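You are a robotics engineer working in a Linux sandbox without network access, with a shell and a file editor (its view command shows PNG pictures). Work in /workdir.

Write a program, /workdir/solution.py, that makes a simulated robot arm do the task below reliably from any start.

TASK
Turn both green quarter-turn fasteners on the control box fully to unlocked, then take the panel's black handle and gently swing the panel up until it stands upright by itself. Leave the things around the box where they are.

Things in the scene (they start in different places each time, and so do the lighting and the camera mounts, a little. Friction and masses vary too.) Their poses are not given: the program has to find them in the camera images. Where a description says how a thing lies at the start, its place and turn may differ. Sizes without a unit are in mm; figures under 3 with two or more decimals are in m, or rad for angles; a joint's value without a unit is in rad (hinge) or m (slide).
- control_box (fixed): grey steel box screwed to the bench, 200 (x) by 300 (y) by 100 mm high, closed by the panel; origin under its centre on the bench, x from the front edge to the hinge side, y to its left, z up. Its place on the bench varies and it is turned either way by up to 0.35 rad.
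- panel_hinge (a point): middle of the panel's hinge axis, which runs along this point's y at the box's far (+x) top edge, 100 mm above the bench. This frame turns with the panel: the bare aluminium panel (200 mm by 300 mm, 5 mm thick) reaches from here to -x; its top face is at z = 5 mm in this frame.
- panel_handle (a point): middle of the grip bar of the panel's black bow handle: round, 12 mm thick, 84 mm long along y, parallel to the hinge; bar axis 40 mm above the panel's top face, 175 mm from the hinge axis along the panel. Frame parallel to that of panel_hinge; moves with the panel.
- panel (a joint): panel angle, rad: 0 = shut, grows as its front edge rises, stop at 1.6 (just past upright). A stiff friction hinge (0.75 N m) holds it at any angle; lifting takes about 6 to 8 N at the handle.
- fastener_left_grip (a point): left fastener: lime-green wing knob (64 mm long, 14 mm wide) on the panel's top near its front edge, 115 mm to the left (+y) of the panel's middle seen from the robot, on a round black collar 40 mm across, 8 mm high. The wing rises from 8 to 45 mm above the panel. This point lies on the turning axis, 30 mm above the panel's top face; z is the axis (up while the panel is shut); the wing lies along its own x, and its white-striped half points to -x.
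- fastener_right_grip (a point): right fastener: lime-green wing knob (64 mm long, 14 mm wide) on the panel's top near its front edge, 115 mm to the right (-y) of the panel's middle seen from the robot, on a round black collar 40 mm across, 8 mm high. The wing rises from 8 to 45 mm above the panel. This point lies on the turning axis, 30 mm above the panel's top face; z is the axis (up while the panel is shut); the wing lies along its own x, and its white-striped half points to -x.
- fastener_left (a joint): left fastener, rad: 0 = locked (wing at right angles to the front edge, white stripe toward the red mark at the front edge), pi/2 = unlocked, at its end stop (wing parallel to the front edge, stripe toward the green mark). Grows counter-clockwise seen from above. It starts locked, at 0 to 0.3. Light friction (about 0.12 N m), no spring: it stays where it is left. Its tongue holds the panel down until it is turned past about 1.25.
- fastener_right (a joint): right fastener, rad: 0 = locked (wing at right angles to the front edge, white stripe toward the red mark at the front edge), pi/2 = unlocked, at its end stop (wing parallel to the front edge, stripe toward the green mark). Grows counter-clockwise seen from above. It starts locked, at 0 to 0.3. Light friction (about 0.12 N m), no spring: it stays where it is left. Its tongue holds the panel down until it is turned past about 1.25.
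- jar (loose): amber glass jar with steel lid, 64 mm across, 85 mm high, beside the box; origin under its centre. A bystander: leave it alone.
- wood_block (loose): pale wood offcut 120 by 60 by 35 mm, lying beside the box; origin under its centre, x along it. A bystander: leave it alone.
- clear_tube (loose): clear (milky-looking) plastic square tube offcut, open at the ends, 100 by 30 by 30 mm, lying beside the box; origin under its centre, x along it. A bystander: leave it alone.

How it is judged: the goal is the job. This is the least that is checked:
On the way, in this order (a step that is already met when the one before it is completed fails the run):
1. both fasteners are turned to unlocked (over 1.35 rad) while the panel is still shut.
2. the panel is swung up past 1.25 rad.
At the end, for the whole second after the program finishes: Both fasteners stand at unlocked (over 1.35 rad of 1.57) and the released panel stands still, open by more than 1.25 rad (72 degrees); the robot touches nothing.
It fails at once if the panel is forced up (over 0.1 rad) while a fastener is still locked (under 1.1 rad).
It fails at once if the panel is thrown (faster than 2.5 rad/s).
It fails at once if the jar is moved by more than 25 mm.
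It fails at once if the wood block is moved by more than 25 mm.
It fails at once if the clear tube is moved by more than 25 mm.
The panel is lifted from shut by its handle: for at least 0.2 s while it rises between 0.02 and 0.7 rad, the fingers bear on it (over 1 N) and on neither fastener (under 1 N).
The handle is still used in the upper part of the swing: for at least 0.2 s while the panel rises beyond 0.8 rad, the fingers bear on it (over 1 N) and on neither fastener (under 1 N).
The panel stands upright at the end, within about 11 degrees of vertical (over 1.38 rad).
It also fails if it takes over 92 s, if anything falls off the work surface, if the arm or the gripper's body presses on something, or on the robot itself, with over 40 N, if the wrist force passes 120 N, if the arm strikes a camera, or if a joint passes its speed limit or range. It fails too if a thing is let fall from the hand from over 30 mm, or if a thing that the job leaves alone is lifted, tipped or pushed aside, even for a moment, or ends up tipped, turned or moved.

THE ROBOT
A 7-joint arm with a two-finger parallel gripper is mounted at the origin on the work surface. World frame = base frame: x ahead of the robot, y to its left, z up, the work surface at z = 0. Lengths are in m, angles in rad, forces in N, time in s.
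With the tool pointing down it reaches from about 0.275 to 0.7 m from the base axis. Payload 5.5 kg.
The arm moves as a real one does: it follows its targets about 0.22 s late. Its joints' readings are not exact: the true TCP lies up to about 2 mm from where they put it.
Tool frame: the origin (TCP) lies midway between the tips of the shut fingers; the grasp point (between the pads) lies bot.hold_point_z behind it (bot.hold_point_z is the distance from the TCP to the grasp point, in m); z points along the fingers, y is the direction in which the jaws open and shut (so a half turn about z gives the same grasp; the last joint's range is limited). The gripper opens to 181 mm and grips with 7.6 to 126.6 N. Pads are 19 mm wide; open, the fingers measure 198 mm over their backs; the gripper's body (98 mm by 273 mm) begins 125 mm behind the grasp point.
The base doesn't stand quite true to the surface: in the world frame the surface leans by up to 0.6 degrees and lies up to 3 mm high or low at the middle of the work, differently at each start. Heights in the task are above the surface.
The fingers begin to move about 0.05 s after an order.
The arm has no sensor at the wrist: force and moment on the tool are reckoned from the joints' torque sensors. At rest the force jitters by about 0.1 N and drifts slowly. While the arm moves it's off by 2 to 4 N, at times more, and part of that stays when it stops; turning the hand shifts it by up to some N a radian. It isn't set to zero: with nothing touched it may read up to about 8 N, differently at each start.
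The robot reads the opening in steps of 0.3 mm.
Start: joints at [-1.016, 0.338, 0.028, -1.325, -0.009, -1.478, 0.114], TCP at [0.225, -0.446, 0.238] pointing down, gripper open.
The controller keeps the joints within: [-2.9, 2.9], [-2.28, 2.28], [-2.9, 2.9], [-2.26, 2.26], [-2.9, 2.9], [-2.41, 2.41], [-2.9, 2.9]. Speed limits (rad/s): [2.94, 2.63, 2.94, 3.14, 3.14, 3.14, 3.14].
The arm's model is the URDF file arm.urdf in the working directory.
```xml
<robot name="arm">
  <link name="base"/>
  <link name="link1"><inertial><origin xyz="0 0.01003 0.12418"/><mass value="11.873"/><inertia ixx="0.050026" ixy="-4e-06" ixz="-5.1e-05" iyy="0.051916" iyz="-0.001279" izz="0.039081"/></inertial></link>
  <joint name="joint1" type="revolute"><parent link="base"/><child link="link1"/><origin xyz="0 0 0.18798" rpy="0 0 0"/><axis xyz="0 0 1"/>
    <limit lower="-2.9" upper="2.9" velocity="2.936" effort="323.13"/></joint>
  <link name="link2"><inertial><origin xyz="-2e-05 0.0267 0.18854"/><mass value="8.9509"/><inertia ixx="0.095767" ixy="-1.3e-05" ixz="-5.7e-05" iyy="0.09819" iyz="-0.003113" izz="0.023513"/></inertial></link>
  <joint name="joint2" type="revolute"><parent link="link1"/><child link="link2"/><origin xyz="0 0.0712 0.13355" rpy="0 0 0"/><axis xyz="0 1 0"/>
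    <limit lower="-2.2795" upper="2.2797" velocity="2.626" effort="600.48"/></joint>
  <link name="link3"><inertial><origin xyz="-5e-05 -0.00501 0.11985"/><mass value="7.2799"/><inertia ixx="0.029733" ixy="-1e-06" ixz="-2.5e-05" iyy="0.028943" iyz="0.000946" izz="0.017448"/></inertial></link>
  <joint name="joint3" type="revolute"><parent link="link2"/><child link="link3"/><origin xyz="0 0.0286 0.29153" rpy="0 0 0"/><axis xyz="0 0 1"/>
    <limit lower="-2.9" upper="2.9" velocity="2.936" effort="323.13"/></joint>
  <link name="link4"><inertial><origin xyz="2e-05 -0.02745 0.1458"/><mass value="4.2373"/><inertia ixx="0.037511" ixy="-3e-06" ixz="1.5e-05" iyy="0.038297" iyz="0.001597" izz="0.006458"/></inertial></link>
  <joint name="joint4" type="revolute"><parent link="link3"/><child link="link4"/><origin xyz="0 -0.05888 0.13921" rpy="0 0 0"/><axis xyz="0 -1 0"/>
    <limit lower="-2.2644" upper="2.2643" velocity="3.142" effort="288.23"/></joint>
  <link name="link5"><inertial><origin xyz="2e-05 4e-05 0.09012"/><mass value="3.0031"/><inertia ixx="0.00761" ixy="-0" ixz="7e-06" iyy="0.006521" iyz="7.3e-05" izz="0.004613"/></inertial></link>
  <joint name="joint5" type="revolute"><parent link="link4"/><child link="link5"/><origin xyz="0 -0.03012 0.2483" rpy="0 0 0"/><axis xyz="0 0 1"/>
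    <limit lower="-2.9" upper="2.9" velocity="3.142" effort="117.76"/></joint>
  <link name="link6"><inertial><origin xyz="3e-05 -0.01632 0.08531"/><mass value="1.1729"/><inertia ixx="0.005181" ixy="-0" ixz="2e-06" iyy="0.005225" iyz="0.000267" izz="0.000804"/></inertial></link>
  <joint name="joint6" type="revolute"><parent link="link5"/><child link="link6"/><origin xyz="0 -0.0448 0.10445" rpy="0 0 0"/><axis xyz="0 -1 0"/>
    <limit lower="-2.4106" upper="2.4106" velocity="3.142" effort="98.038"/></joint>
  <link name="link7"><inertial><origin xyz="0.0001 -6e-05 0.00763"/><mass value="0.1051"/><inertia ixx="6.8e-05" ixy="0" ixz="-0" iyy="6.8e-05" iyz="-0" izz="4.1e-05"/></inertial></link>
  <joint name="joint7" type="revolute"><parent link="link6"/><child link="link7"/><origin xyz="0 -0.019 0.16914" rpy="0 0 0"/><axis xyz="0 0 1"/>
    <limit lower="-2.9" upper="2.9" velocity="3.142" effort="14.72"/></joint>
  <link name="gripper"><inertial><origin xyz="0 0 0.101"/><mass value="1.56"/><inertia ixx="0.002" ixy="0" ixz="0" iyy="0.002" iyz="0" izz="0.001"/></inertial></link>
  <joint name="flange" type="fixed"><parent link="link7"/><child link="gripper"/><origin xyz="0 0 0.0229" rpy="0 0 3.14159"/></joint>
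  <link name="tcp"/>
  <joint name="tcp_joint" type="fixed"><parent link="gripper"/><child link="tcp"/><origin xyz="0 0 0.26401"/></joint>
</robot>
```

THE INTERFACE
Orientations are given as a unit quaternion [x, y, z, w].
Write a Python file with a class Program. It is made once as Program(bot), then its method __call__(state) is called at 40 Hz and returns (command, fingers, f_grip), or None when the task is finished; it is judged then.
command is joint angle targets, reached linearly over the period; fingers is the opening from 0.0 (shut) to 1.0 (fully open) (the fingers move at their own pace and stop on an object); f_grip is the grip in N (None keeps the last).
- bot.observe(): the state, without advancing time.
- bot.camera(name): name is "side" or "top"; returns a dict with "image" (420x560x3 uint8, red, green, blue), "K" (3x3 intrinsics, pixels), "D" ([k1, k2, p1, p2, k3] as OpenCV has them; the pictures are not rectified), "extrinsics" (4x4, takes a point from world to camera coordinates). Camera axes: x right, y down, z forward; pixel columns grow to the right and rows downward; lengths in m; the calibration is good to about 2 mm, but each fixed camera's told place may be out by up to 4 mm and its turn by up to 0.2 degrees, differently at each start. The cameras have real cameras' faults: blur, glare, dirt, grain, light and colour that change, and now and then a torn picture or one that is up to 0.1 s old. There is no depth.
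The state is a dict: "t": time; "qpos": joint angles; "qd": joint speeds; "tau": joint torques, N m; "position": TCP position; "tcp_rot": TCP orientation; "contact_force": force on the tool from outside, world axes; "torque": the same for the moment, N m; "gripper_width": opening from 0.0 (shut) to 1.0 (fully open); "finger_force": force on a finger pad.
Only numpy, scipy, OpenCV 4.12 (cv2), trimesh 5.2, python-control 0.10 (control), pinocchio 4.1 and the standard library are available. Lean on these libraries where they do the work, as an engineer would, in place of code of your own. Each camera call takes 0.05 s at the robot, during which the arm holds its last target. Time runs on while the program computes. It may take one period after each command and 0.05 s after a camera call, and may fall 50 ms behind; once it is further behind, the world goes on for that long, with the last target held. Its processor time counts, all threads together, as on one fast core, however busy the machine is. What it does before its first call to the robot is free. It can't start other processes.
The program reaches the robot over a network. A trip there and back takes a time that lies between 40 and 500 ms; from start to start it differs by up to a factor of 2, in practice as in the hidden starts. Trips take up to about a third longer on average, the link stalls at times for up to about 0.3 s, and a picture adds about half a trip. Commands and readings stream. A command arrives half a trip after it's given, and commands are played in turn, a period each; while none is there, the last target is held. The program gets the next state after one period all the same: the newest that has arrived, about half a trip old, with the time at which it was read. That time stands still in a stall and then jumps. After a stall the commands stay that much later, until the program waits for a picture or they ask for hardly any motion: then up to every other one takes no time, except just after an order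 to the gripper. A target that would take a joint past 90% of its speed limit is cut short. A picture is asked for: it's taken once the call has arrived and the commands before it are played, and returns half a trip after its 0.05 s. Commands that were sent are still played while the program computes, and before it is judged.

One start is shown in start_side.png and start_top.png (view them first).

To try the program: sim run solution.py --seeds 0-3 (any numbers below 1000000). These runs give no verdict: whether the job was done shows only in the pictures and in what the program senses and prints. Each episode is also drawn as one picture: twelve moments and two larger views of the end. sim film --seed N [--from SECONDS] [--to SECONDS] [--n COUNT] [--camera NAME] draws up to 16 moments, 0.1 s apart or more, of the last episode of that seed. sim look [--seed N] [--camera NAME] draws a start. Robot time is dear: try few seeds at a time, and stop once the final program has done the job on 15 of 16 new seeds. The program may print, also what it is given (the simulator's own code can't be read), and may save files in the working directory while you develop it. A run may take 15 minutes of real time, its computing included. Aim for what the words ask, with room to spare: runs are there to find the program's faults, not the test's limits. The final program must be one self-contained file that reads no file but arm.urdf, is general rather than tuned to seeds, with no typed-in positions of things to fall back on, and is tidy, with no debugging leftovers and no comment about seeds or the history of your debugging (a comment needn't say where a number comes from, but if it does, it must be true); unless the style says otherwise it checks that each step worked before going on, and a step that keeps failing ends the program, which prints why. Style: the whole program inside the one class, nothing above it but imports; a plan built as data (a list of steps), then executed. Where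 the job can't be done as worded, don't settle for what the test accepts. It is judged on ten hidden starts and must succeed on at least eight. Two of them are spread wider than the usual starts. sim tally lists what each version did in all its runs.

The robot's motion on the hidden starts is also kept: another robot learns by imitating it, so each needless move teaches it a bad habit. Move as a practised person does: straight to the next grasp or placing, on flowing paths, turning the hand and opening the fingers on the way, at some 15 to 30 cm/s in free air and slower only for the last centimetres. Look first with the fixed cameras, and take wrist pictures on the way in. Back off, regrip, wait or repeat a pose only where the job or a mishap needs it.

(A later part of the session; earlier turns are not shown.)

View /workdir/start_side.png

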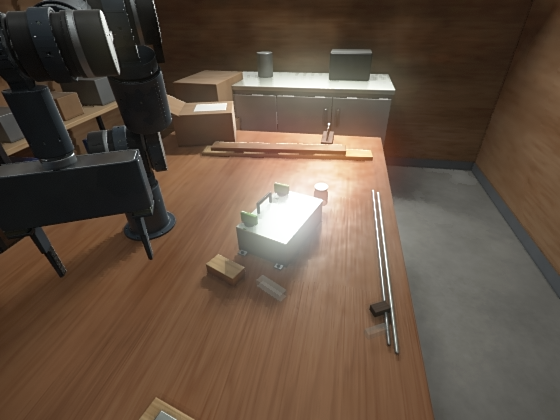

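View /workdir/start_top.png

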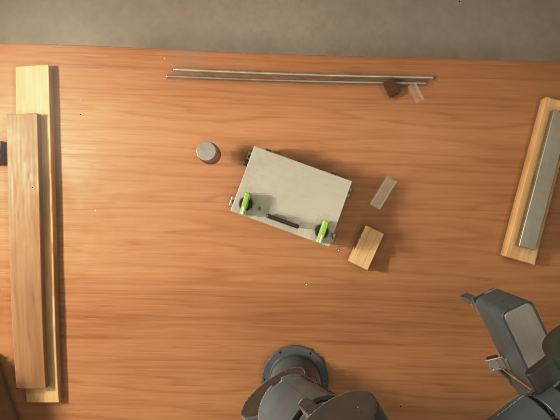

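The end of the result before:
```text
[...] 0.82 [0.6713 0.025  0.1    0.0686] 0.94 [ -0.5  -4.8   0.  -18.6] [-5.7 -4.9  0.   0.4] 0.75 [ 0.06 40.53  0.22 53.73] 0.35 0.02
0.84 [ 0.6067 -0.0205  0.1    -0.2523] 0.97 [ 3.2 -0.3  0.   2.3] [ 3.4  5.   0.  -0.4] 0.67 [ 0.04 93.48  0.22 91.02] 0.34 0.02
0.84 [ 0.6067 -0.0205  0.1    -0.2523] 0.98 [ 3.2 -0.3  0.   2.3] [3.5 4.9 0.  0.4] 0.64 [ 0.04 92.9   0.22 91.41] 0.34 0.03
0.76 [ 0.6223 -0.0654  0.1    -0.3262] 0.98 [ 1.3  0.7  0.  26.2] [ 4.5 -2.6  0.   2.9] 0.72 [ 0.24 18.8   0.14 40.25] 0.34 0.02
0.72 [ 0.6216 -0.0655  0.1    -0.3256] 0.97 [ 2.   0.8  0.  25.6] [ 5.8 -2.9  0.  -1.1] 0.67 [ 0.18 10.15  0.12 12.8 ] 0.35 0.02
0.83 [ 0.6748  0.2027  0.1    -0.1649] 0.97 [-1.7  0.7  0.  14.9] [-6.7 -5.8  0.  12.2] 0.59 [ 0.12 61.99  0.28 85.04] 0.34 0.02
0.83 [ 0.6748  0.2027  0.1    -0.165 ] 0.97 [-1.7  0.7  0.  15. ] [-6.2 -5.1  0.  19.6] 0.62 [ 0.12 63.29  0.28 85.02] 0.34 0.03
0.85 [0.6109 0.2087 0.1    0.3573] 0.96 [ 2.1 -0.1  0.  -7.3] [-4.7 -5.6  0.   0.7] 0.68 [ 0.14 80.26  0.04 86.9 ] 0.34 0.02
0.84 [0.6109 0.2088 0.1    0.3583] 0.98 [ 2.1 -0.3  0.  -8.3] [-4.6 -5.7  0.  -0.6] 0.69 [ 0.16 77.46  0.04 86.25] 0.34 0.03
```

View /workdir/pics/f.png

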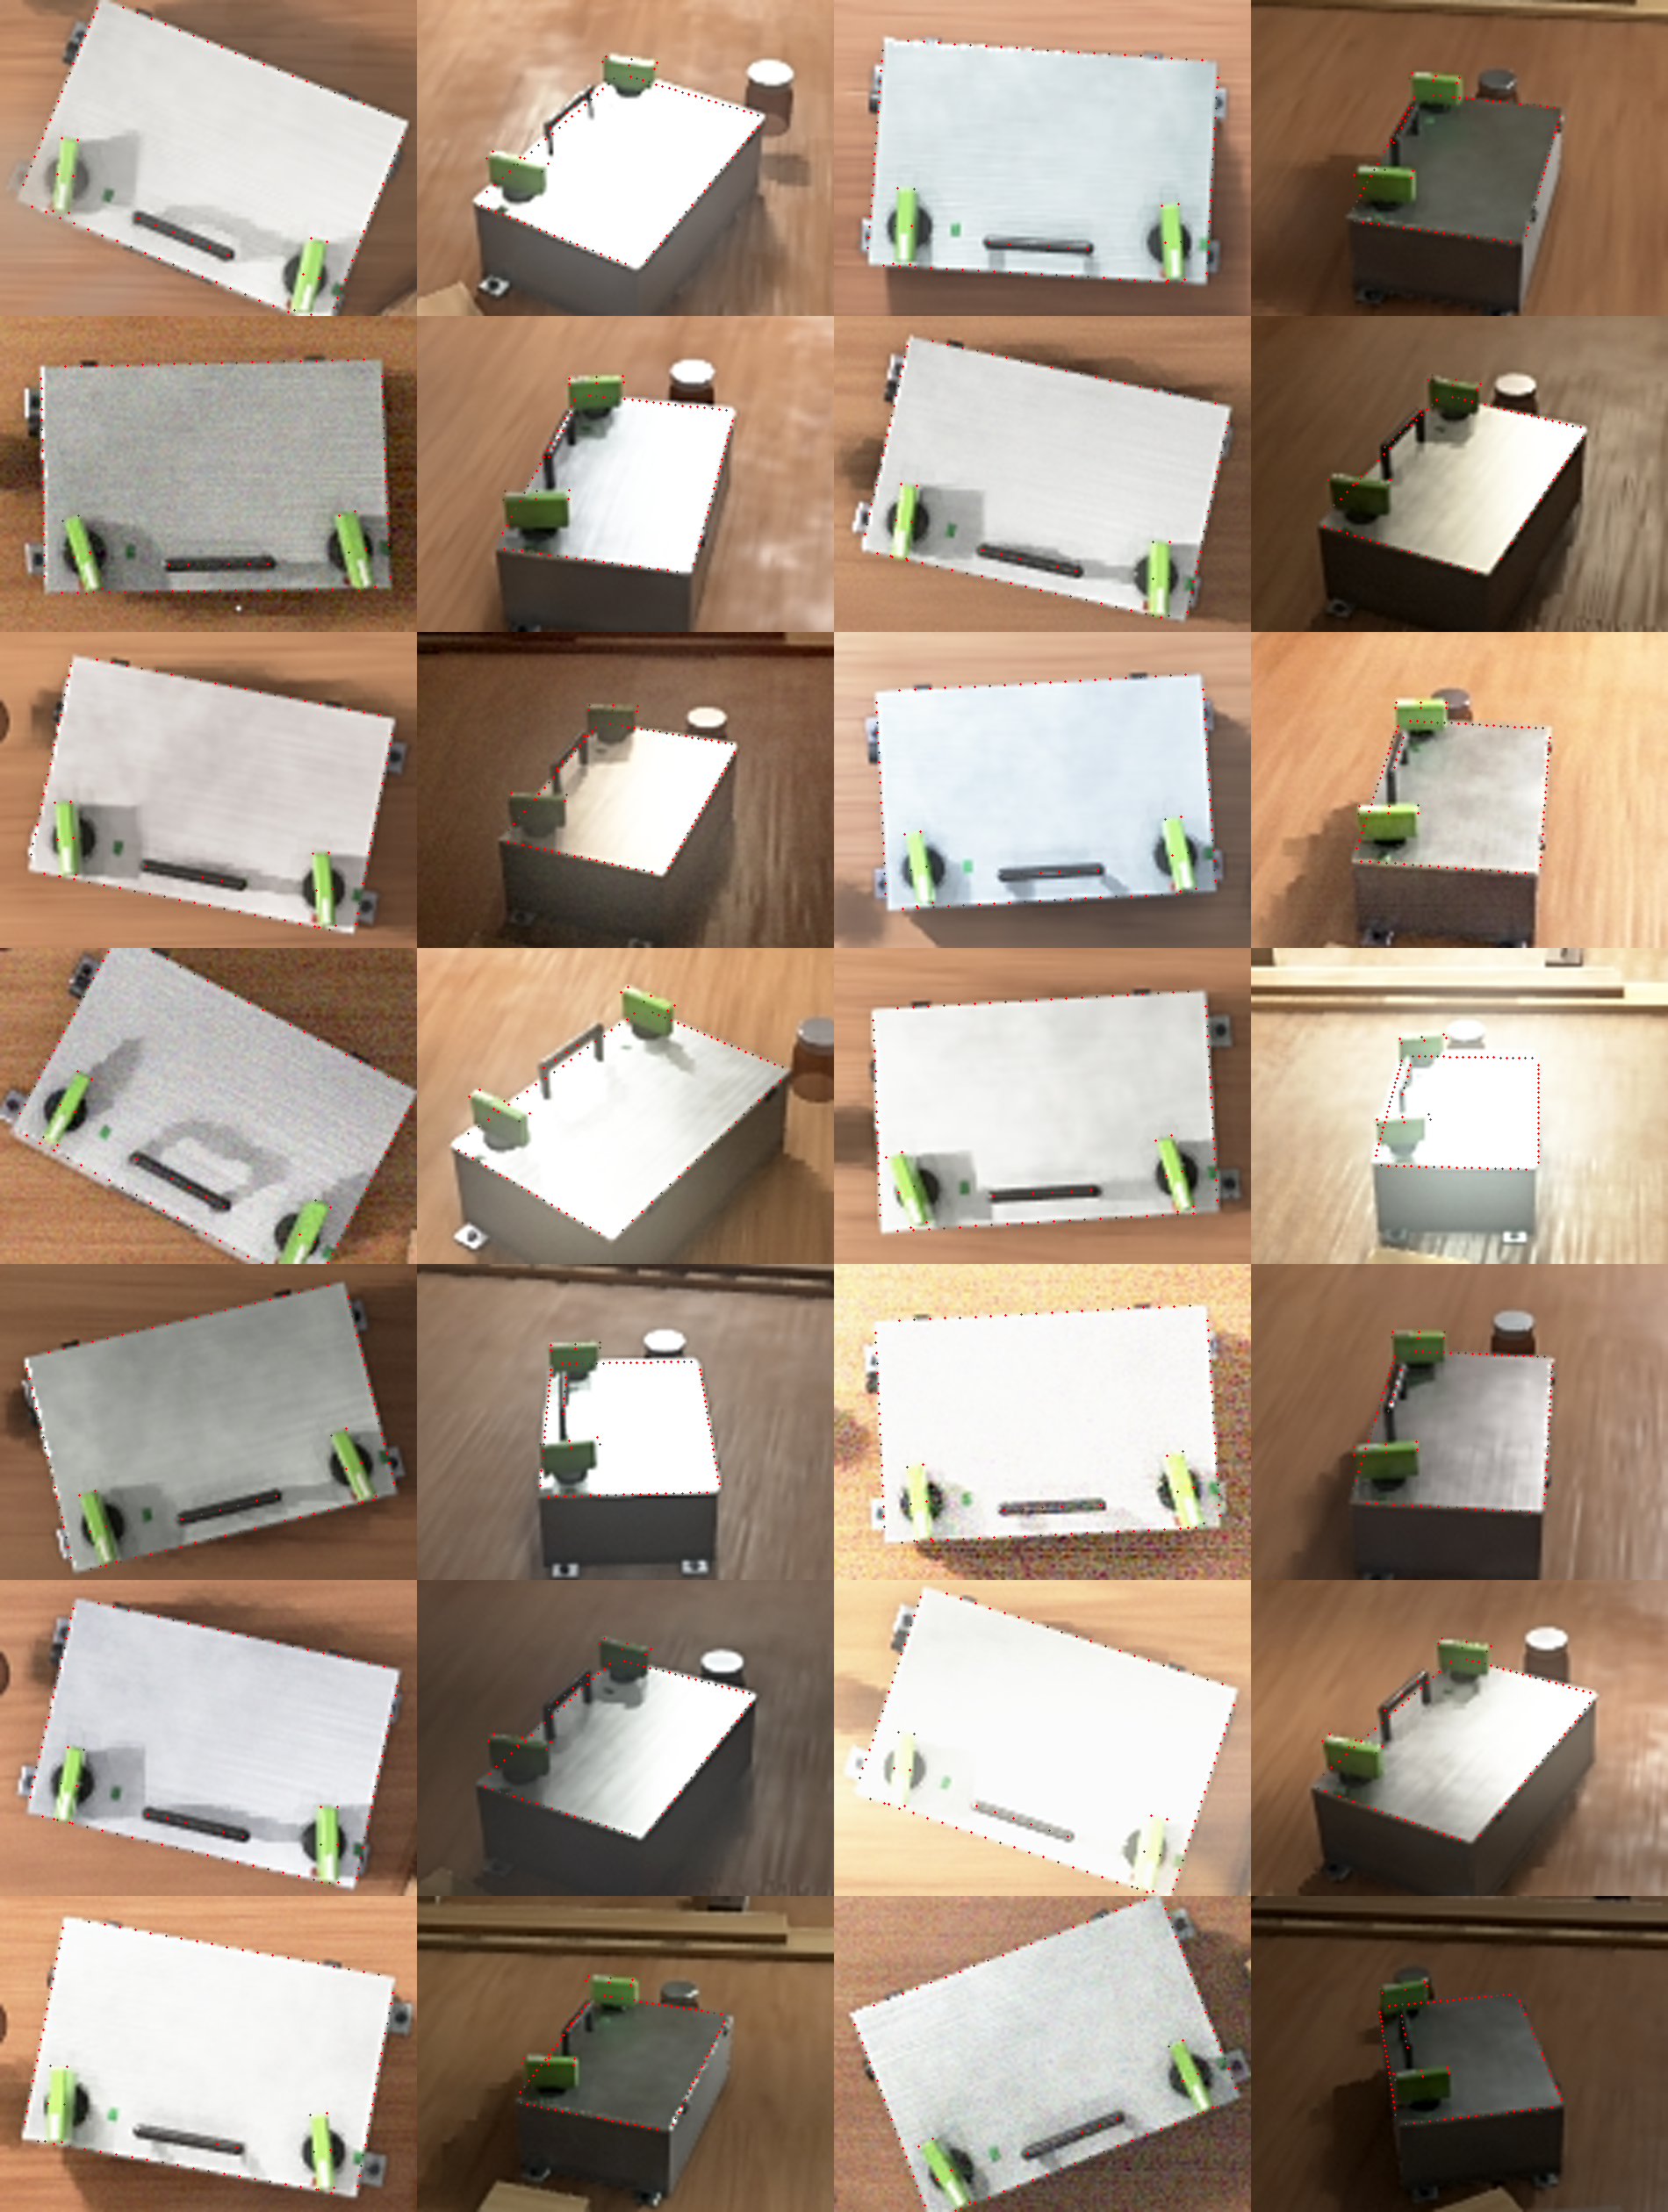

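```bash
cd /workdir; mkdir -p logs; cat > motion0.py <<'E'
import pinocchio as pin
class Program(V):
    DT=0.025
    def __init__(self,bot):
        self.bot=bot
        self.model=pin.buildModelFromUrdf("arm.urdf"); self.data=self.model.createData(); self.tcp=self.model.getFrameId("tcp")
        self.state=bot.observe(); self.q=self.state["qpos"].copy()
        R=Rotation.from_quat(self.state["tcp_rot"]).as_matrix()
        self.pose=np.r_[self.state["position"],np.arctan2(R[1,0],R[0,0]),0]
        self.gap,self.grip=0.181,20
        self.phase=''
        self.runner=self.run()
    def __call__(self,state):
        self.state=state
        return next(self.runner,None)
    def rot(self,pose): return Rotation.from_euler("ZX",[pose[3],np.pi-pose[4]]).as_matrix()
    def command(self,pose):
        R=self.rot(pose);q=self.q
        for _ in range(3):
            J=pin.computeFrameJacobian(self.model,self.data,q,self.tcp,pin.LOCAL_WORLD_ALIGNED)
            M=pin.updateFramePlacement(self.model,self.data,self.tcp)
            e=np.r_[pose[:3]-M.translation,pin.log3(R@M.rotation.T)]
            W=np.array([1,1,.2,1,1,1,1.])
            q=q+W*(J.T@np.linalg.solve((J*W)@J.T+1e-6*np.eye(6),e))
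        self.q,self.pose=q,pose.copy()
        return q,self.gap/0.181,self.grip
    def ease(self,t,T,ramp):
        ramp=min(ramp,T/2);t=np.clip(t,0,T)
        def up(u):
            u=max(u,0)
            return u/2-ramp/(2*np.pi)*np.sin(np.pi*u/ramp) if u<ramp else u-ramp/2
        return (up(t)-up(t-(T-ramp)))/(T-ramp)
    def hold(self,T):
        for _ in range(int(T/self.DT)): yield self.command(self.pose)
    def travel(self,goal,rise,gap):
        p0=self.pose.copy()
        up=np.r_[-rise*self.rot(p0)[:,2],0,0]; down=np.r_[0.055*self.rot(goal)[:,2],0,0]
        across=goal-down-p0-up
        T=max(np.linalg.norm(across[:3])/0.28,abs(across[3])/1.7,0.4)+0.5
        t1=0.3 if rise else 0
        legs=[(up,0,0.65),(across,t1,T),(down,t1+T-0.45,0.95)]
        self.gap=gap
        for t in np.arange(self.DT,t1+T+0.5+self.DT,self.DT):
            yield self.command(p0+sum(d*self.ease(t-s,T_,0.5) for d,s,T_ in legs))
    def run(self):
        top,side=self.bot.camera('top'),self.bot.camera('side')
        for w in(top,side): w['smooth']=cv2.GaussianBlur(w['image'].astype('f4'),(0,0),0.7)
        s,b=self.search_box(top); b,_=self.fit_outline(top,b); bs,_=self.fit_outline(side,b)
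        print(b,bs-b)
        A={s:self.wing_angle(top,b,s)[0] for s in self.KNOB_Y}
        b[:2]+=(bs-b)[:2]*[.45,.25]; self.box=b
        rise=0
        for s in('right','left'):
            self.phase='go'
            goal=np.r_[self.to_world(b,[self.KNOB_X,self.KNOB_Y[s],0.035-0.0115]),b[3]+A[s],0]
            yield from self.travel(goal,rise,0.05); rise=.055
            self.phase='close';yield from self.hold(.6);self.gap=0
            yield from self.hold(1.4)
            self.phase='turn'
            for t in np.arange(0,1.8,self.DT):
                yield self.command(goal+np.array([0,0,0,np.pi/2+.04-A[s],0])*self.ease(t,1.75,.5))
            yield from self.hold(.8)
            self.phase='open';self.gap=.05;yield from self.hold(.8)
        tilt=.28
        def at(a):
            p=np.r_[self.to_world(b,self.BAR,a),b[3]+np.pi/2,tilt]
            p[:3]+=self.rot(p)[:,2]*(0.016-0.004*a)
            return p
        self.phase='go';yield from self.travel(at(0),rise,.04)
        self.phase='close';yield from self.hold(.4);self.gap=0;yield from self.hold(1.2)
        self.phase='swing'
        for t in np.arange(0,3.5,self.DT): yield self.command(at(1.56*self.ease(t,3.45,.8)))
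        yield from self.hold(.8)
        self.phase='open';self.gap=.026;yield from self.hold(.8)
        p0=self.pose.copy();self.phase='away'
        for t in np.arange(0,.9,self.DT): yield self.command(p0-np.r_[.07*self.rot(p0)[:,2],0,0]*self.ease(t,.85,.5))
        yield from self.hold(.5)
E
cat > wrap.py <<'E'

import pickle as _pk, time as _t, os as _os
_Base=Program
class Program(_Base):
    def __init__(s,bot):
        s._log=[]; s._bot=bot
        super().__init__(bot)
    def __call__(s,st):
        out=super().__call__(st)
        s._log.append((st,s.pose.copy(),s.gap,getattr(s,'phase','')))
        if out is None:
            f=f'logs/{_t.time():.2f}_{_os.getpid()}.pk'
            _pk.dump({'log':s._log,'box':s.box,'end':{n:s._bot.camera(n) for n in('top','side')}},open(f,'wb')); print(f)
        return out
E
cat > plot.py <<'E'
import sys,pickle,numpy as np,cv2
from scipy.spatial.transform import Rotation as Ro
def panel(t,Y,names,lo,hi,ph,W=1700,H=230):
    im=np.full((H,W,3),255,'uint8');X=lambda t_:int(50+(t_-t[0])/(t[-1]-t[0])*(W-60));y=lambda v:int(np.clip(H-5-(v-lo)/(hi-lo)*(H-10),0,H-1))
    for v in np.linspace(lo,hi,9): cv2.line(im,(50,y(v)),(W,y(v)),(225,)*3);cv2.putText(im,f'{v:.3g}',(0,y(v)+4),0,.4,(0,0,0))
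    for s in range(int(t[0])+1,int(t[-1])+1): cv2.line(im,(X(s),0),(X(s),H),(225,)*3);cv2.putText(im,str(s),(X(s),H-3),0,.4,(0,0,0))
    for k,(v,n,c) in enumerate(zip(Y,names,[(0,0,255),(0,160,0),(255,0,0),(0,0,0)])):
        cv2.polylines(im,[np.array([[X(a),y(b)] for a,b in zip(t,v)])],False,c,1,cv2.LINE_AA);cv2.putText(im,n,(60+k*130,15),0,.5,c)
    return im
out=[]
for f in sys.argv[1:]:
    L=pickle.load(open(f,'rb'))['log'];g=lambda k:np.array([l[0][k] for l in L]);t=g('t');R=Ro.from_quat(g('tcp_rot')).as_matrix()
    F=np.einsum('nji,nj->ni',R,g('contact_force')-g('contact_force')[0]);M=np.einsum('nji,nj->ni',R,g('torque')-g('torque')[0]);P=np.array([l[1] for l in L])
    ph=[l[3] for l in L];v=np.linalg.norm(np.gradient(P[:,:3],axis=0),axis=1)*40
    out+=[panel(t,[*F.T,g('finger_force')],['Fx','Fy','Fz','pad'],-40,40,ph),panel(t,[g('gripper_width')*181,[l[2]*1e3 for l in L],M[:,2]*20+30,v*100],['w','wcmd','Mz*20+30','v cm/s'],0,56,ph)]
    if len(sys.argv)<4: out+=[panel(t,[*((g('position')-P[:,:3])*1e3).T,(np.arctan2(R[:,1,0],R[:,0,0])-P[:,3])*100],['ex','ey','ez','eyaw*100'],-8,8,ph)]
cv2.imwrite('pics/p.png',np.vstack(out))
E
cat vis.py motion0.py wrap.py > dev.py; sim run dev.py --seeds 0-1; python plot.py logs/*; ls pics
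```

View /workdir/pics/p.png

```text
seed 0: ran (27.94 s, 0.33 s of it while the program computed)
  peaks (forces smoothed over 0.04 s; joint_speed as a share of its limit): {'wrist_N': 38.9, 'joint_speed': 0.65}
  printed:
    [ 0.69053978 -0.07455234  0.1        -0.37904643] [ 0.00120213 -0.00410403  0.          0.00314305]
    logs/1799218451.82_4651.pk
seed 1: ran (28.22 s, 0.33 s of it while the program computed)
  peaks (forces smoothed over 0.04 s; joint_speed as a share of its limit): {'wrist_N': 37.41, 'joint_speed': 0.67}
  printed:
    [ 0.67673378  0.0852034   0.1        -0.04712766] [ 0.00109791 -0.01031932  0.          0.00767263]
    logs/1799218451.81_4652.pk
seed 0 drawn, picture: /workdir/pics/film_16_0.png
seed 1 drawn, picture: /workdir/pics/film_16_1.png
2 run
f.png
film_16_0.png
film_16_1.png
g.png
look_1.png
m_side.png
m_top.png
p.png
z.png
```

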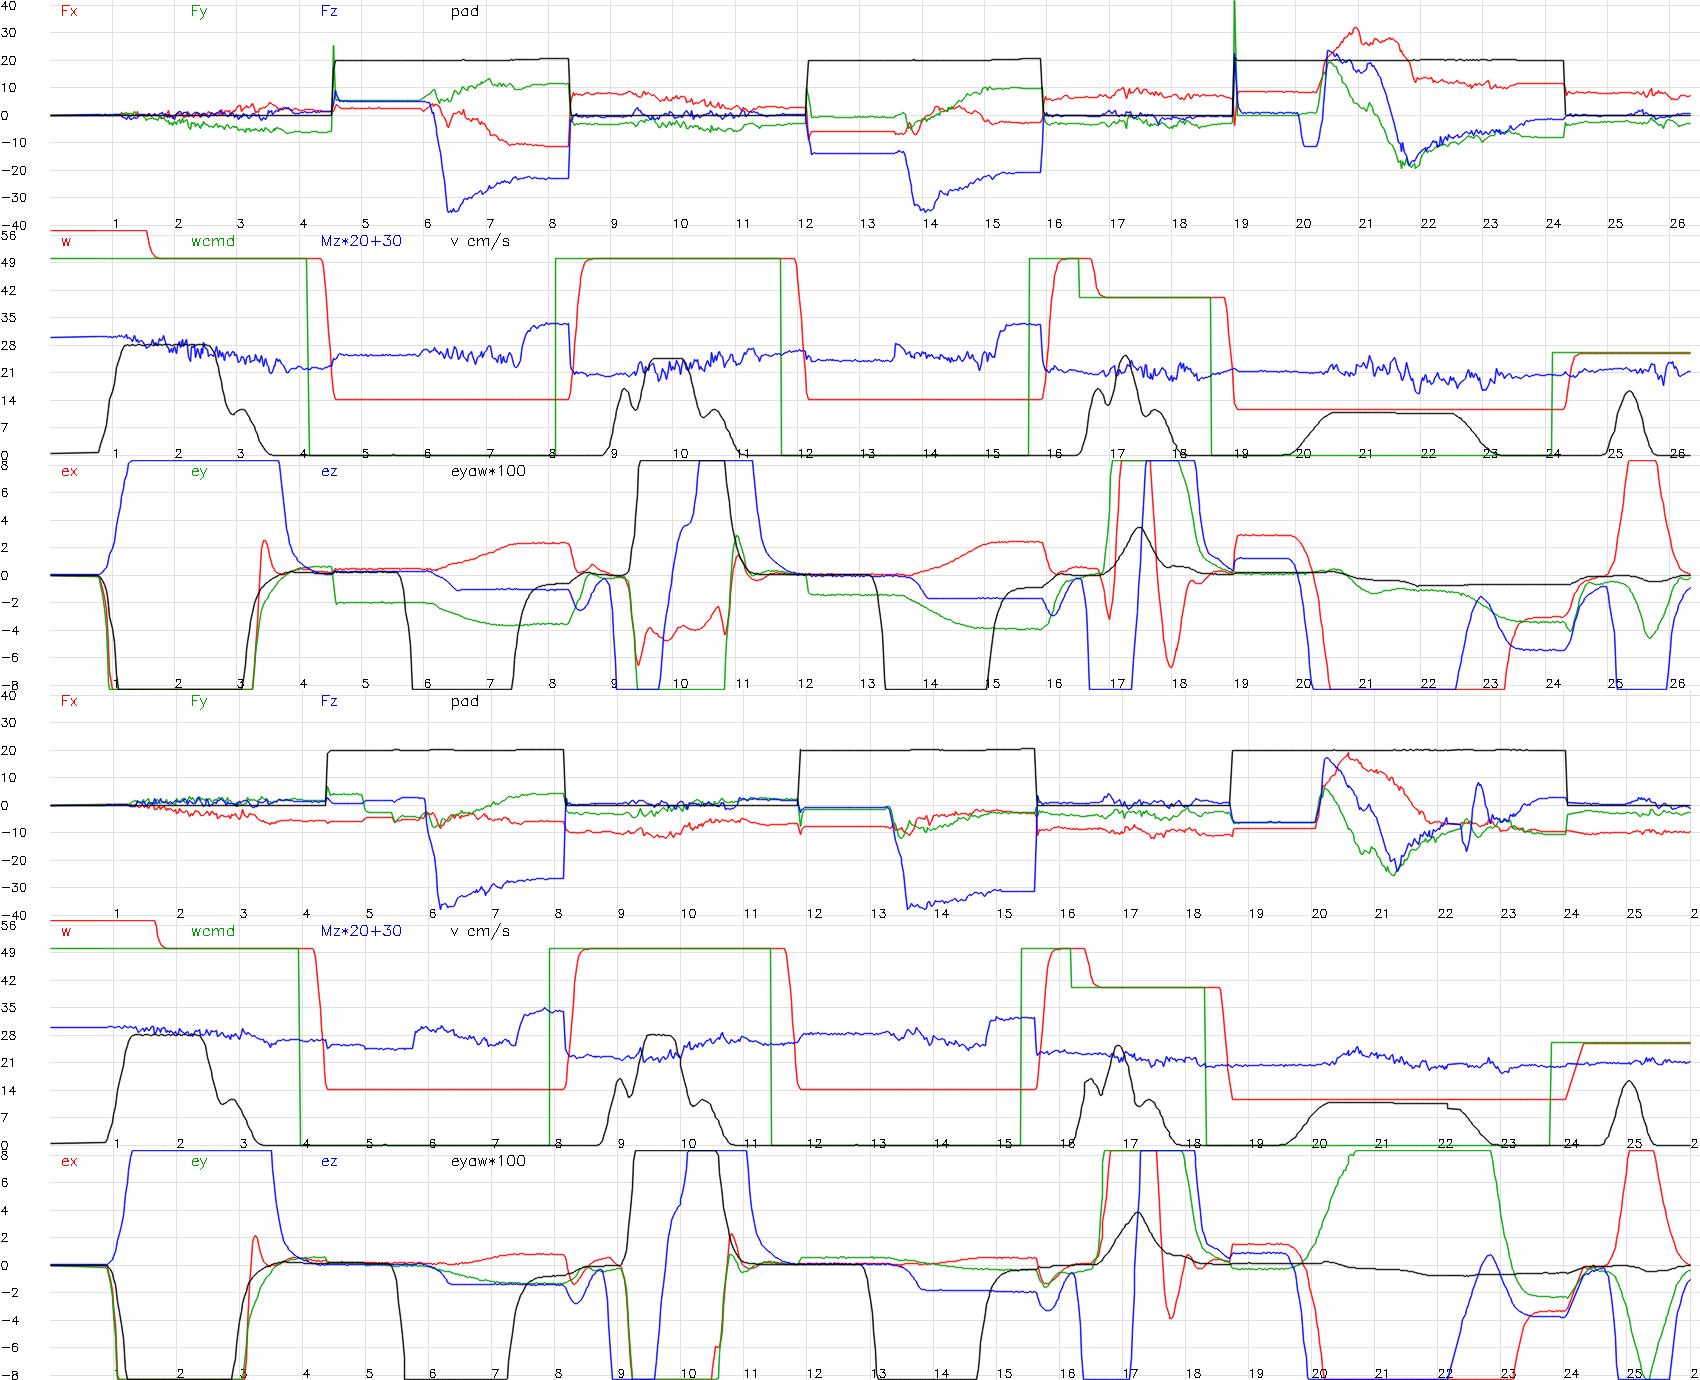

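View /workdir/pics/film_16_0.png

```bash
cd /workdir; cat > j.py <<'E'
import sys,pickle,numpy as np
np.set_printoptions(precision=3,suppress=True,linewidth=200)
L=pickle.load(open(sys.argv[1],'rb'))['log']
for l in L[::4]:
    s=l[0]
    if float(sys.argv[2])<s['t']<float(sys.argv[3]): print(f"{s['t']:.2f}",l[3],s['qpos'],((s['position']-l[1][:3])*1e3).round(1),s['contact_force'].round(1),s['tau'].round(1))
E
python j.py logs/*4652.pk 11 17
```

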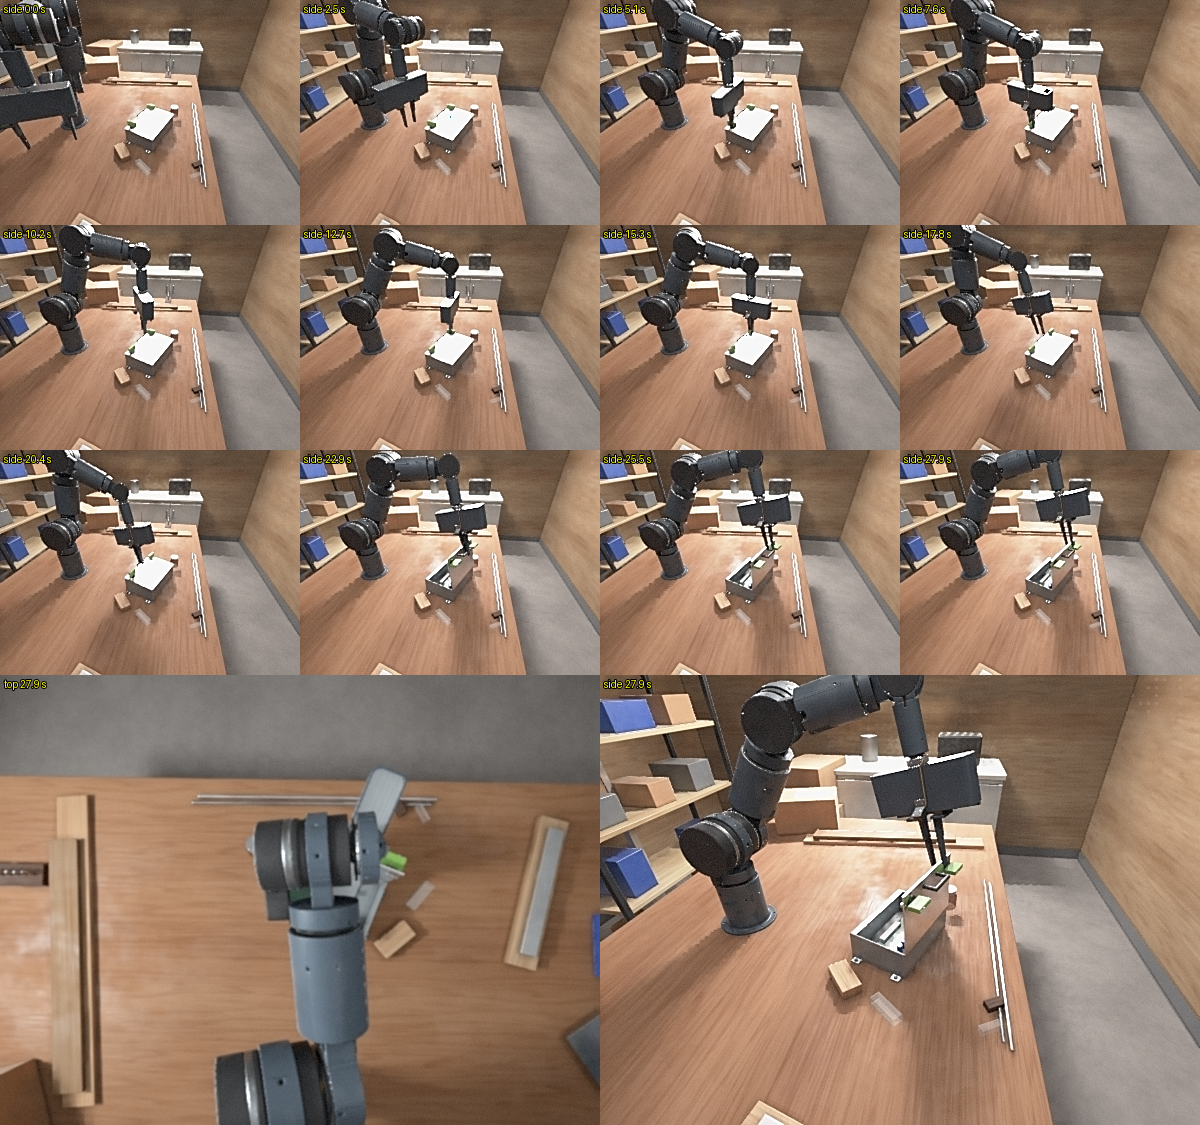

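```text
11.05 go [ 0.325  0.455  0.223 -1.374 -0.094 -1.314  0.56 ] [ 1.5  2.8 33.4] [2.9 3.2 0. ] [ 10.5 -21.3 -24.7  -3.4  -8.1   4.1   1. ]
11.14 go [ 0.328  0.464  0.219 -1.393 -0.097 -1.29   0.571] [ 0.6  1.2 22.2] [ 1.6  1.2 -1.9] [ 12.5 -32.8 -19.6   6.4  -8.    4.4   0.9]
11.25 close [ 0.33   0.474  0.216 -1.41  -0.1   -1.267  0.578] [-0.2  0.  11.1] [ 1.1  0.7 -1.9] [ 13.1 -46.1 -18.3   7.8  -7.8   4.2   0.9]
11.36 close [ 0.332  0.48   0.214 -1.42  -0.102 -1.253  0.581] [-0.4  0.   4.6] [ 2.6  1.5 -1.5] [ 12.8 -46.9 -20.1   6.3  -7.7   3.7   1. ]
11.45 close [ 0.333  0.482  0.214 -1.424 -0.103 -1.246  0.582] [-0.2  0.2  2.2] [ 2.5  1.3 -0.3] [ 12.8 -40.5 -20.3   4.7  -7.7   3.6   1. ]
11.54 close [ 0.333  0.483  0.213 -1.426 -0.103 -1.243  0.583] [0.1 0.3 1.4] [ 2.7  1.3 -0.2] [ 13.  -35.3 -20.2   3.7  -7.6   3.8   1.1]
11.65 close [ 0.334  0.483  0.213 -1.427 -0.104 -1.241  0.583] [0.2 0.3 0.9] [ 2.7  1.2 -0.3] [ 13.2 -33.8 -20.    3.2  -7.5   3.8   1. ]
11.74 close [ 0.334  0.483  0.213 -1.428 -0.104 -1.241  0.583] [0.1 0.2 0.6] [ 2.7  1.2 -0.7] [ 13.2 -34.5 -20.1   3.4  -7.6   3.9   1.1]
11.85 close [ 0.334  0.484  0.213 -1.428 -0.104 -1.24   0.584] [0.  0.1 0.3] [ 2.3  0.7 -0.6] [ 13.5 -35.2 -19.9   3.4  -7.6   4.    1.1]
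11.95 close [ 0.334  0.484  0.213 -1.428 -0.104 -1.24   0.584] [0.1 0.1 0.2] [ 2.4  0.7 -0.8] [ 13.6 -35.2 -20.1   3.4  -7.6   4.1   1. ]
12.06 close [ 0.334  0.484  0.213 -1.428 -0.104 -1.24   0.584] [0.  0.1 0.1] [ 2.5  0.6 -0.6] [ 13.7 -34.8 -19.9   3.3  -7.6   3.9   1. ]
12.15 close [ 0.334  0.484  0.213 -1.429 -0.104 -1.241  0.584] [-0.  -0.3  0.1] [  2.3 -12.1   2.9] [ 13.8 -34.7 -19.9   3.3  -6.5   3.9   1. ]
12.25 close [ 0.334  0.484  0.212 -1.429 -0.106 -1.24   0.584] [ 0.1 -1.5 -0.1] [-6.4 -1.2 13.3] [ 12.6 -34.9 -16.1   7.   -4.3   4.    1.1]
12.35 close [ 0.334  0.484  0.212 -1.429 -0.106 -1.24   0.584] [ 0.  -1.4 -0.1] [-6.4 -1.7 13.4] [ 12.7 -34.6 -16.    6.9  -4.4   4.    1.1]
12.45 close [ 0.334  0.484  0.212 -1.429 -0.106 -1.24   0.584] [ 0.1 -1.5 -0.1] [-6.4 -1.6 13.5] [ 12.8 -34.7 -16.1   7.   -4.4   3.9   1.1]
12.56 close [ 0.334  0.484  0.212 -1.429 -0.106 -1.24   0.584] [ 0.1 -1.4 -0. ] [-6.4 -1.5 13.5] [ 12.7 -34.6 -16.1   6.8  -4.3   3.9   0.9]
12.66 close [ 0.334  0.484  0.212 -1.429 -0.106 -1.24   0.584] [ 0.  -1.5 -0.1] [-6.5 -1.5 13.6] [ 12.7 -34.6 -16.1   6.8  -4.3   4.1   1. ]
12.75 close [ 0.334  0.484  0.212 -1.429 -0.106 -1.24   0.584] [ 0.1 -1.4 -0.1] [-6.5 -1.5 13.6] [ 12.7 -34.7 -16.1   6.9  -4.4   4.    0.9]
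12.85 close [ 0.334  0.484  0.212 -1.429 -0.106 -1.24   0.584] [ 0.  -1.5 -0.1] [-6.4 -1.5 13.6] [ 12.7 -34.6 -16.    6.8  -4.3   3.9   1.1]
12.95 close [ 0.334  0.484  0.212 -1.429 -0.106 -1.24   0.584] [ 0.1 -1.4 -0.1] [-6.5 -1.5 13.7] [ 12.7 -34.6 -16.1   7.   -4.4   4.    1.1]
13.05 close [ 0.334  0.484  0.212 -1.429 -0.106 -1.24   0.584] [ 0.  -1.5 -0.1] [-6.5 -1.5 13.6] [ 12.7 -34.5 -16.1   6.8  -4.4   4.1   1.1]
13.16 turn [ 0.334  0.484  0.212 -1.429 -0.106 -1.24   0.584] [ 0.1 -1.4 -0.1] [-6.5 -1.6 13.5] [ 12.7 -34.6 -16.1   6.9  -4.3   4.    1. ]
13.25 turn [ 0.334  0.484  0.212 -1.429 -0.106 -1.24   0.584] [ 0.1 -1.4 -0.1] [-6.4 -1.5 13.6] [ 12.8 -34.6 -16.1   6.9  -4.2   3.9   1. ]
13.36 turn [ 0.334  0.484  0.212 -1.429 -0.106 -1.24   0.584] [ 0.  -1.4 -0.1] [-6.4 -1.5 13.6] [ 12.8 -34.6 -16.1   6.9  -4.4   4.    1.1]
13.46 turn [ 0.334  0.484  0.212 -1.429 -0.106 -1.24   0.584] [ 0.1 -1.5 -0.1] [-6.4 -1.5 13.6] [ 12.2 -34.9 -15.6   6.7  -4.3   4.    0.8]
13.55 turn [ 0.334  0.484  0.212 -1.429 -0.106 -1.24   0.582] [ 0.1 -1.4 -0. ] [-6.5 -1.2 13.6] [  9.2 -36.3 -12.8   5.8  -4.8   3.9  -1. ]
13.65 turn [ 0.334  0.484  0.212 -1.429 -0.106 -1.24   0.563] [ 0.  -1.5 -0.1] [-7.1 -2.7 12.8] [  1.6 -40.7  -3.9   3.6  -6.1   4.1  -1.1]
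13.75 turn [ 0.334  0.484  0.212 -1.43  -0.106 -1.24   0.518] [-0.1 -1.7 -0.2] [-5.7 -0.5 17.2] [-14.  -48.6  13.2   1.8  -7.7   4.1  -1.2]
13.83 turn [ 0.333  0.484  0.213 -1.43  -0.108 -1.24   0.457] [-0.  -1.9 -0.3] [-6.2  1.8 26.9] [-21.2 -57.9  21.1  -2.3  -8.1   4.2  -1.1]
13.95 turn [ 0.329  0.484  0.22  -1.432 -0.112 -1.24   0.345] [ 0.2 -2.1 -0.8] [-5.6 -1.3 32.7] [-17.1 -72.8  18.5  -3.5  -6.1   4.5  -1.2]
14.05 turn [ 0.324  0.484  0.227 -1.434 -0.116 -1.24   0.232] [ 0.3 -2.4 -1.5] [-1.1 -1.3 35.1] [-15.  -84.9  18.6  -6.3  -5.1   4.4  -1.1]
14.15 turn [ 0.318  0.483  0.235 -1.436 -0.12  -1.24   0.113] [ 0.5 -2.6 -1.7] [-0.1 -1.5 34.3] [-14.4 -82.8  18.7  -6.5  -4.8   4.6  -1.1]
14.26 turn [ 0.312  0.481  0.243 -1.439 -0.124 -1.24  -0.019] [ 0.6 -2.9 -1.7] [ 2.4 -1.  29.3] [-14.4 -80.8  18.9  -6.   -4.6   4.7  -1.1]
14.36 turn [ 0.307  0.479  0.251 -1.442 -0.127 -1.24  -0.142] [ 0.7 -3.1 -1.7] [ 1.7 -2.2 28.2] [-13.9 -82.7  19.4  -5.2  -4.2   4.9  -1.1]
14.45 turn [ 0.301  0.478  0.259 -1.444 -0.131 -1.24  -0.256] [ 1.  -3.3 -1.7] [ 2.7 -2.  26.7] [-13.8 -82.6  19.5  -5.5  -3.8   4.6  -1. ]
14.55 turn [ 0.296  0.476  0.266 -1.447 -0.134 -1.239 -0.38 ] [ 1.2 -3.5 -1.7] [ 4.6 -2.3 26.6] [-13.2 -82.4  20.2  -6.   -3.4   4.   -1.1]
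14.65 turn [ 0.29   0.475  0.274 -1.449 -0.138 -1.239 -0.504] [ 1.4 -3.6 -1.7] [ 5.4 -2.7 26.5] [-13.  -82.1  20.5  -6.5  -3.    3.6  -1.1]
14.76 turn [ 0.284  0.473  0.283 -1.452 -0.142 -1.239 -0.637] [ 1.7 -3.8 -1.7] [ 6.5 -3.9 24.6] [-11.7 -82.5  20.7  -6.   -2.4   3.4  -1. ]
14.85 turn [ 0.279  0.472  0.289 -1.454 -0.145 -1.238 -0.74 ] [ 1.9 -3.9 -1.7] [ 7.9 -2.8 23.4] [-11.3 -82.4  19.4  -6.4  -2.3   2.8  -0.8]
14.95 turn [ 0.275  0.471  0.296 -1.456 -0.147 -1.238 -0.833] [ 2.1 -3.8 -1.7] [ 7.8 -3.8 22.8] [-10.2 -81.8  19.   -6.   -1.9   2.7  -0.7]
15.05 turn [ 0.272  0.47   0.3   -1.457 -0.149 -1.238 -0.897] [ 2.3 -3.9 -1.7] [ 8.4 -4.8 21.3] [ -9.3 -82.3  19.3  -5.7  -1.6   2.5  -0.5]
15.14 turn [ 0.27   0.47   0.302 -1.458 -0.15  -1.237 -0.931] [ 2.4 -3.9 -1.7] [ 8.9 -6.2 22.5] [ -8.6 -81.9  20.4  -6.3  -1.3   2.6  -0.6]
15.25 turn [ 0.269  0.47   0.303 -1.459 -0.151 -1.237 -0.95 ] [ 2.4 -3.9 -1.7] [ 9.3 -5.1 20.7] [ -9.5 -83.2  21.   -6.   -1.7   2.5  -1. ]
15.35 turn [ 0.269  0.47   0.303 -1.459 -0.151 -1.237 -0.958] [ 2.4 -3.9 -1.7] [ 9.2 -5.  20.7] [ -9.7 -83.5  21.3  -6.1  -1.6   2.4  -1.1]
15.45 turn [ 0.269  0.47   0.304 -1.459 -0.151 -1.237 -0.961] [ 2.4 -3.9 -1.7] [ 9.5 -5.2 20.8] [ -9.8 -83.5  21.3  -6.2  -1.7   2.4  -1.1]
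15.53 turn [ 0.269  0.47   0.304 -1.459 -0.151 -1.237 -0.962] [ 2.4 -3.9 -1.7] [ 9.5 -5.2 20.6] [ -9.7 -83.6  21.5  -6.1  -1.7   2.5  -1.1]
15.66 turn [ 0.269  0.47   0.304 -1.459 -0.151 -1.237 -0.963] [ 2.4 -3.9 -1.7] [ 9.3 -5.4 20.5] [ -9.8 -83.7  21.6  -6.   -1.6   2.5  -1.1]
15.76 open [ 0.269  0.47   0.304 -1.459 -0.151 -1.237 -0.963] [ 2.4 -3.9 -1.7] [ 9.2 -5.2 20.5] [ -9.8 -83.6  21.6  -6.   -1.6   2.5  -1.2]
15.85 open [ 0.269  0.47   0.304 -1.459 -0.151 -1.237 -0.963] [ 2.4 -3.9 -1.7] [ 9.2 -5.3 20.4] [ -9.8 -83.7  21.5  -5.8  -1.6   2.5  -1.2]
15.95 open [ 0.269  0.47   0.304 -1.459 -0.151 -1.237 -0.964] [ 2.1 -3.8 -1.9] [-0.4  1.5 -0.1] [ -9.6 -83.6  20.7  -3.3  -1.6   2.5  -0.5]
16.05 open [ 0.269  0.47   0.306 -1.462 -0.151 -1.238 -0.965] [ 0.5 -3.3 -2.8] [-4.1  3.6 -0.6] [-14.6 -94.5  16.    6.8  -0.1   2.1  -0.6]
16.15 open [ 0.269  0.469  0.309 -1.462 -0.15  -1.238 -0.967] [ 0.1 -1.7 -2.8] [-3.2  3.3 -0.9] [ -19.3 -105.7   13.4    5.6    3.2    1.4   -0.6]
16.24 open [ 0.268  0.468  0.311 -1.462 -0.15  -1.237 -0.968] [ 0.3 -0.9 -2. ] [-3.4  3.7  0.1] [-17.8 -99.2  12.4   5.3   3.8   0.5  -0.5]
16.35 open [ 0.266  0.466  0.312 -1.462 -0.148 -1.238 -0.968] [ 0.4 -0.4 -0.9] [-3.4  3.9 -0.5] [-16.9 -94.1  13.5   5.5   3.4  -0.4  -0.5]
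16.45 open [ 0.265  0.465  0.312 -1.462 -0.148 -1.237 -0.969] [ 0.6 -0.3 -0.3] [-3.3  3.9 -0.3] [-16.8 -94.4  13.8   5.5   3.5  -1.3  -0.6]
16.55 go [ 0.265  0.464  0.313 -1.462 -0.147 -1.237 -0.969] [ 0.6 -0.2 -0.3] [-3.6  4.  -0.3] [-16.9 -96.3  13.7   5.5   3.5  -2.1  -0.5]
16.66 go [ 0.264  0.464  0.313 -1.462 -0.147 -1.238 -0.969] [ 0.5 -0.  -4.2] [-3.7  4.2 -0.1] [-17.4 -97.2  13.4   5.5   3.4  -3.   -0.3]
16.74 go [ 0.264  0.464  0.313 -1.462 -0.147 -1.237 -0.969] [  0.5   0.  -15.6] [-3.8  4.1  0. ] [-17.5 -97.2  13.5   5.5   3.4  -3.7  -0.5]
16.85 go [ 0.264  0.464  0.313 -1.462 -0.146 -1.238 -0.969] [  0.1   0.1 -31.8] [-3.3  4.9 -0. ] [ -17.8 -101.4   13.6   12.7    3.4   -4.9   -0.5]
16.95 go [ 0.264  0.462  0.313 -1.462 -0.146 -1.246 -0.97 ] [ -2.    1.7 -45.6] [-3.5  5.  -1. ] [ -18.  -111.6   14.    51.3    3.4   -5.5   -0.5]
```

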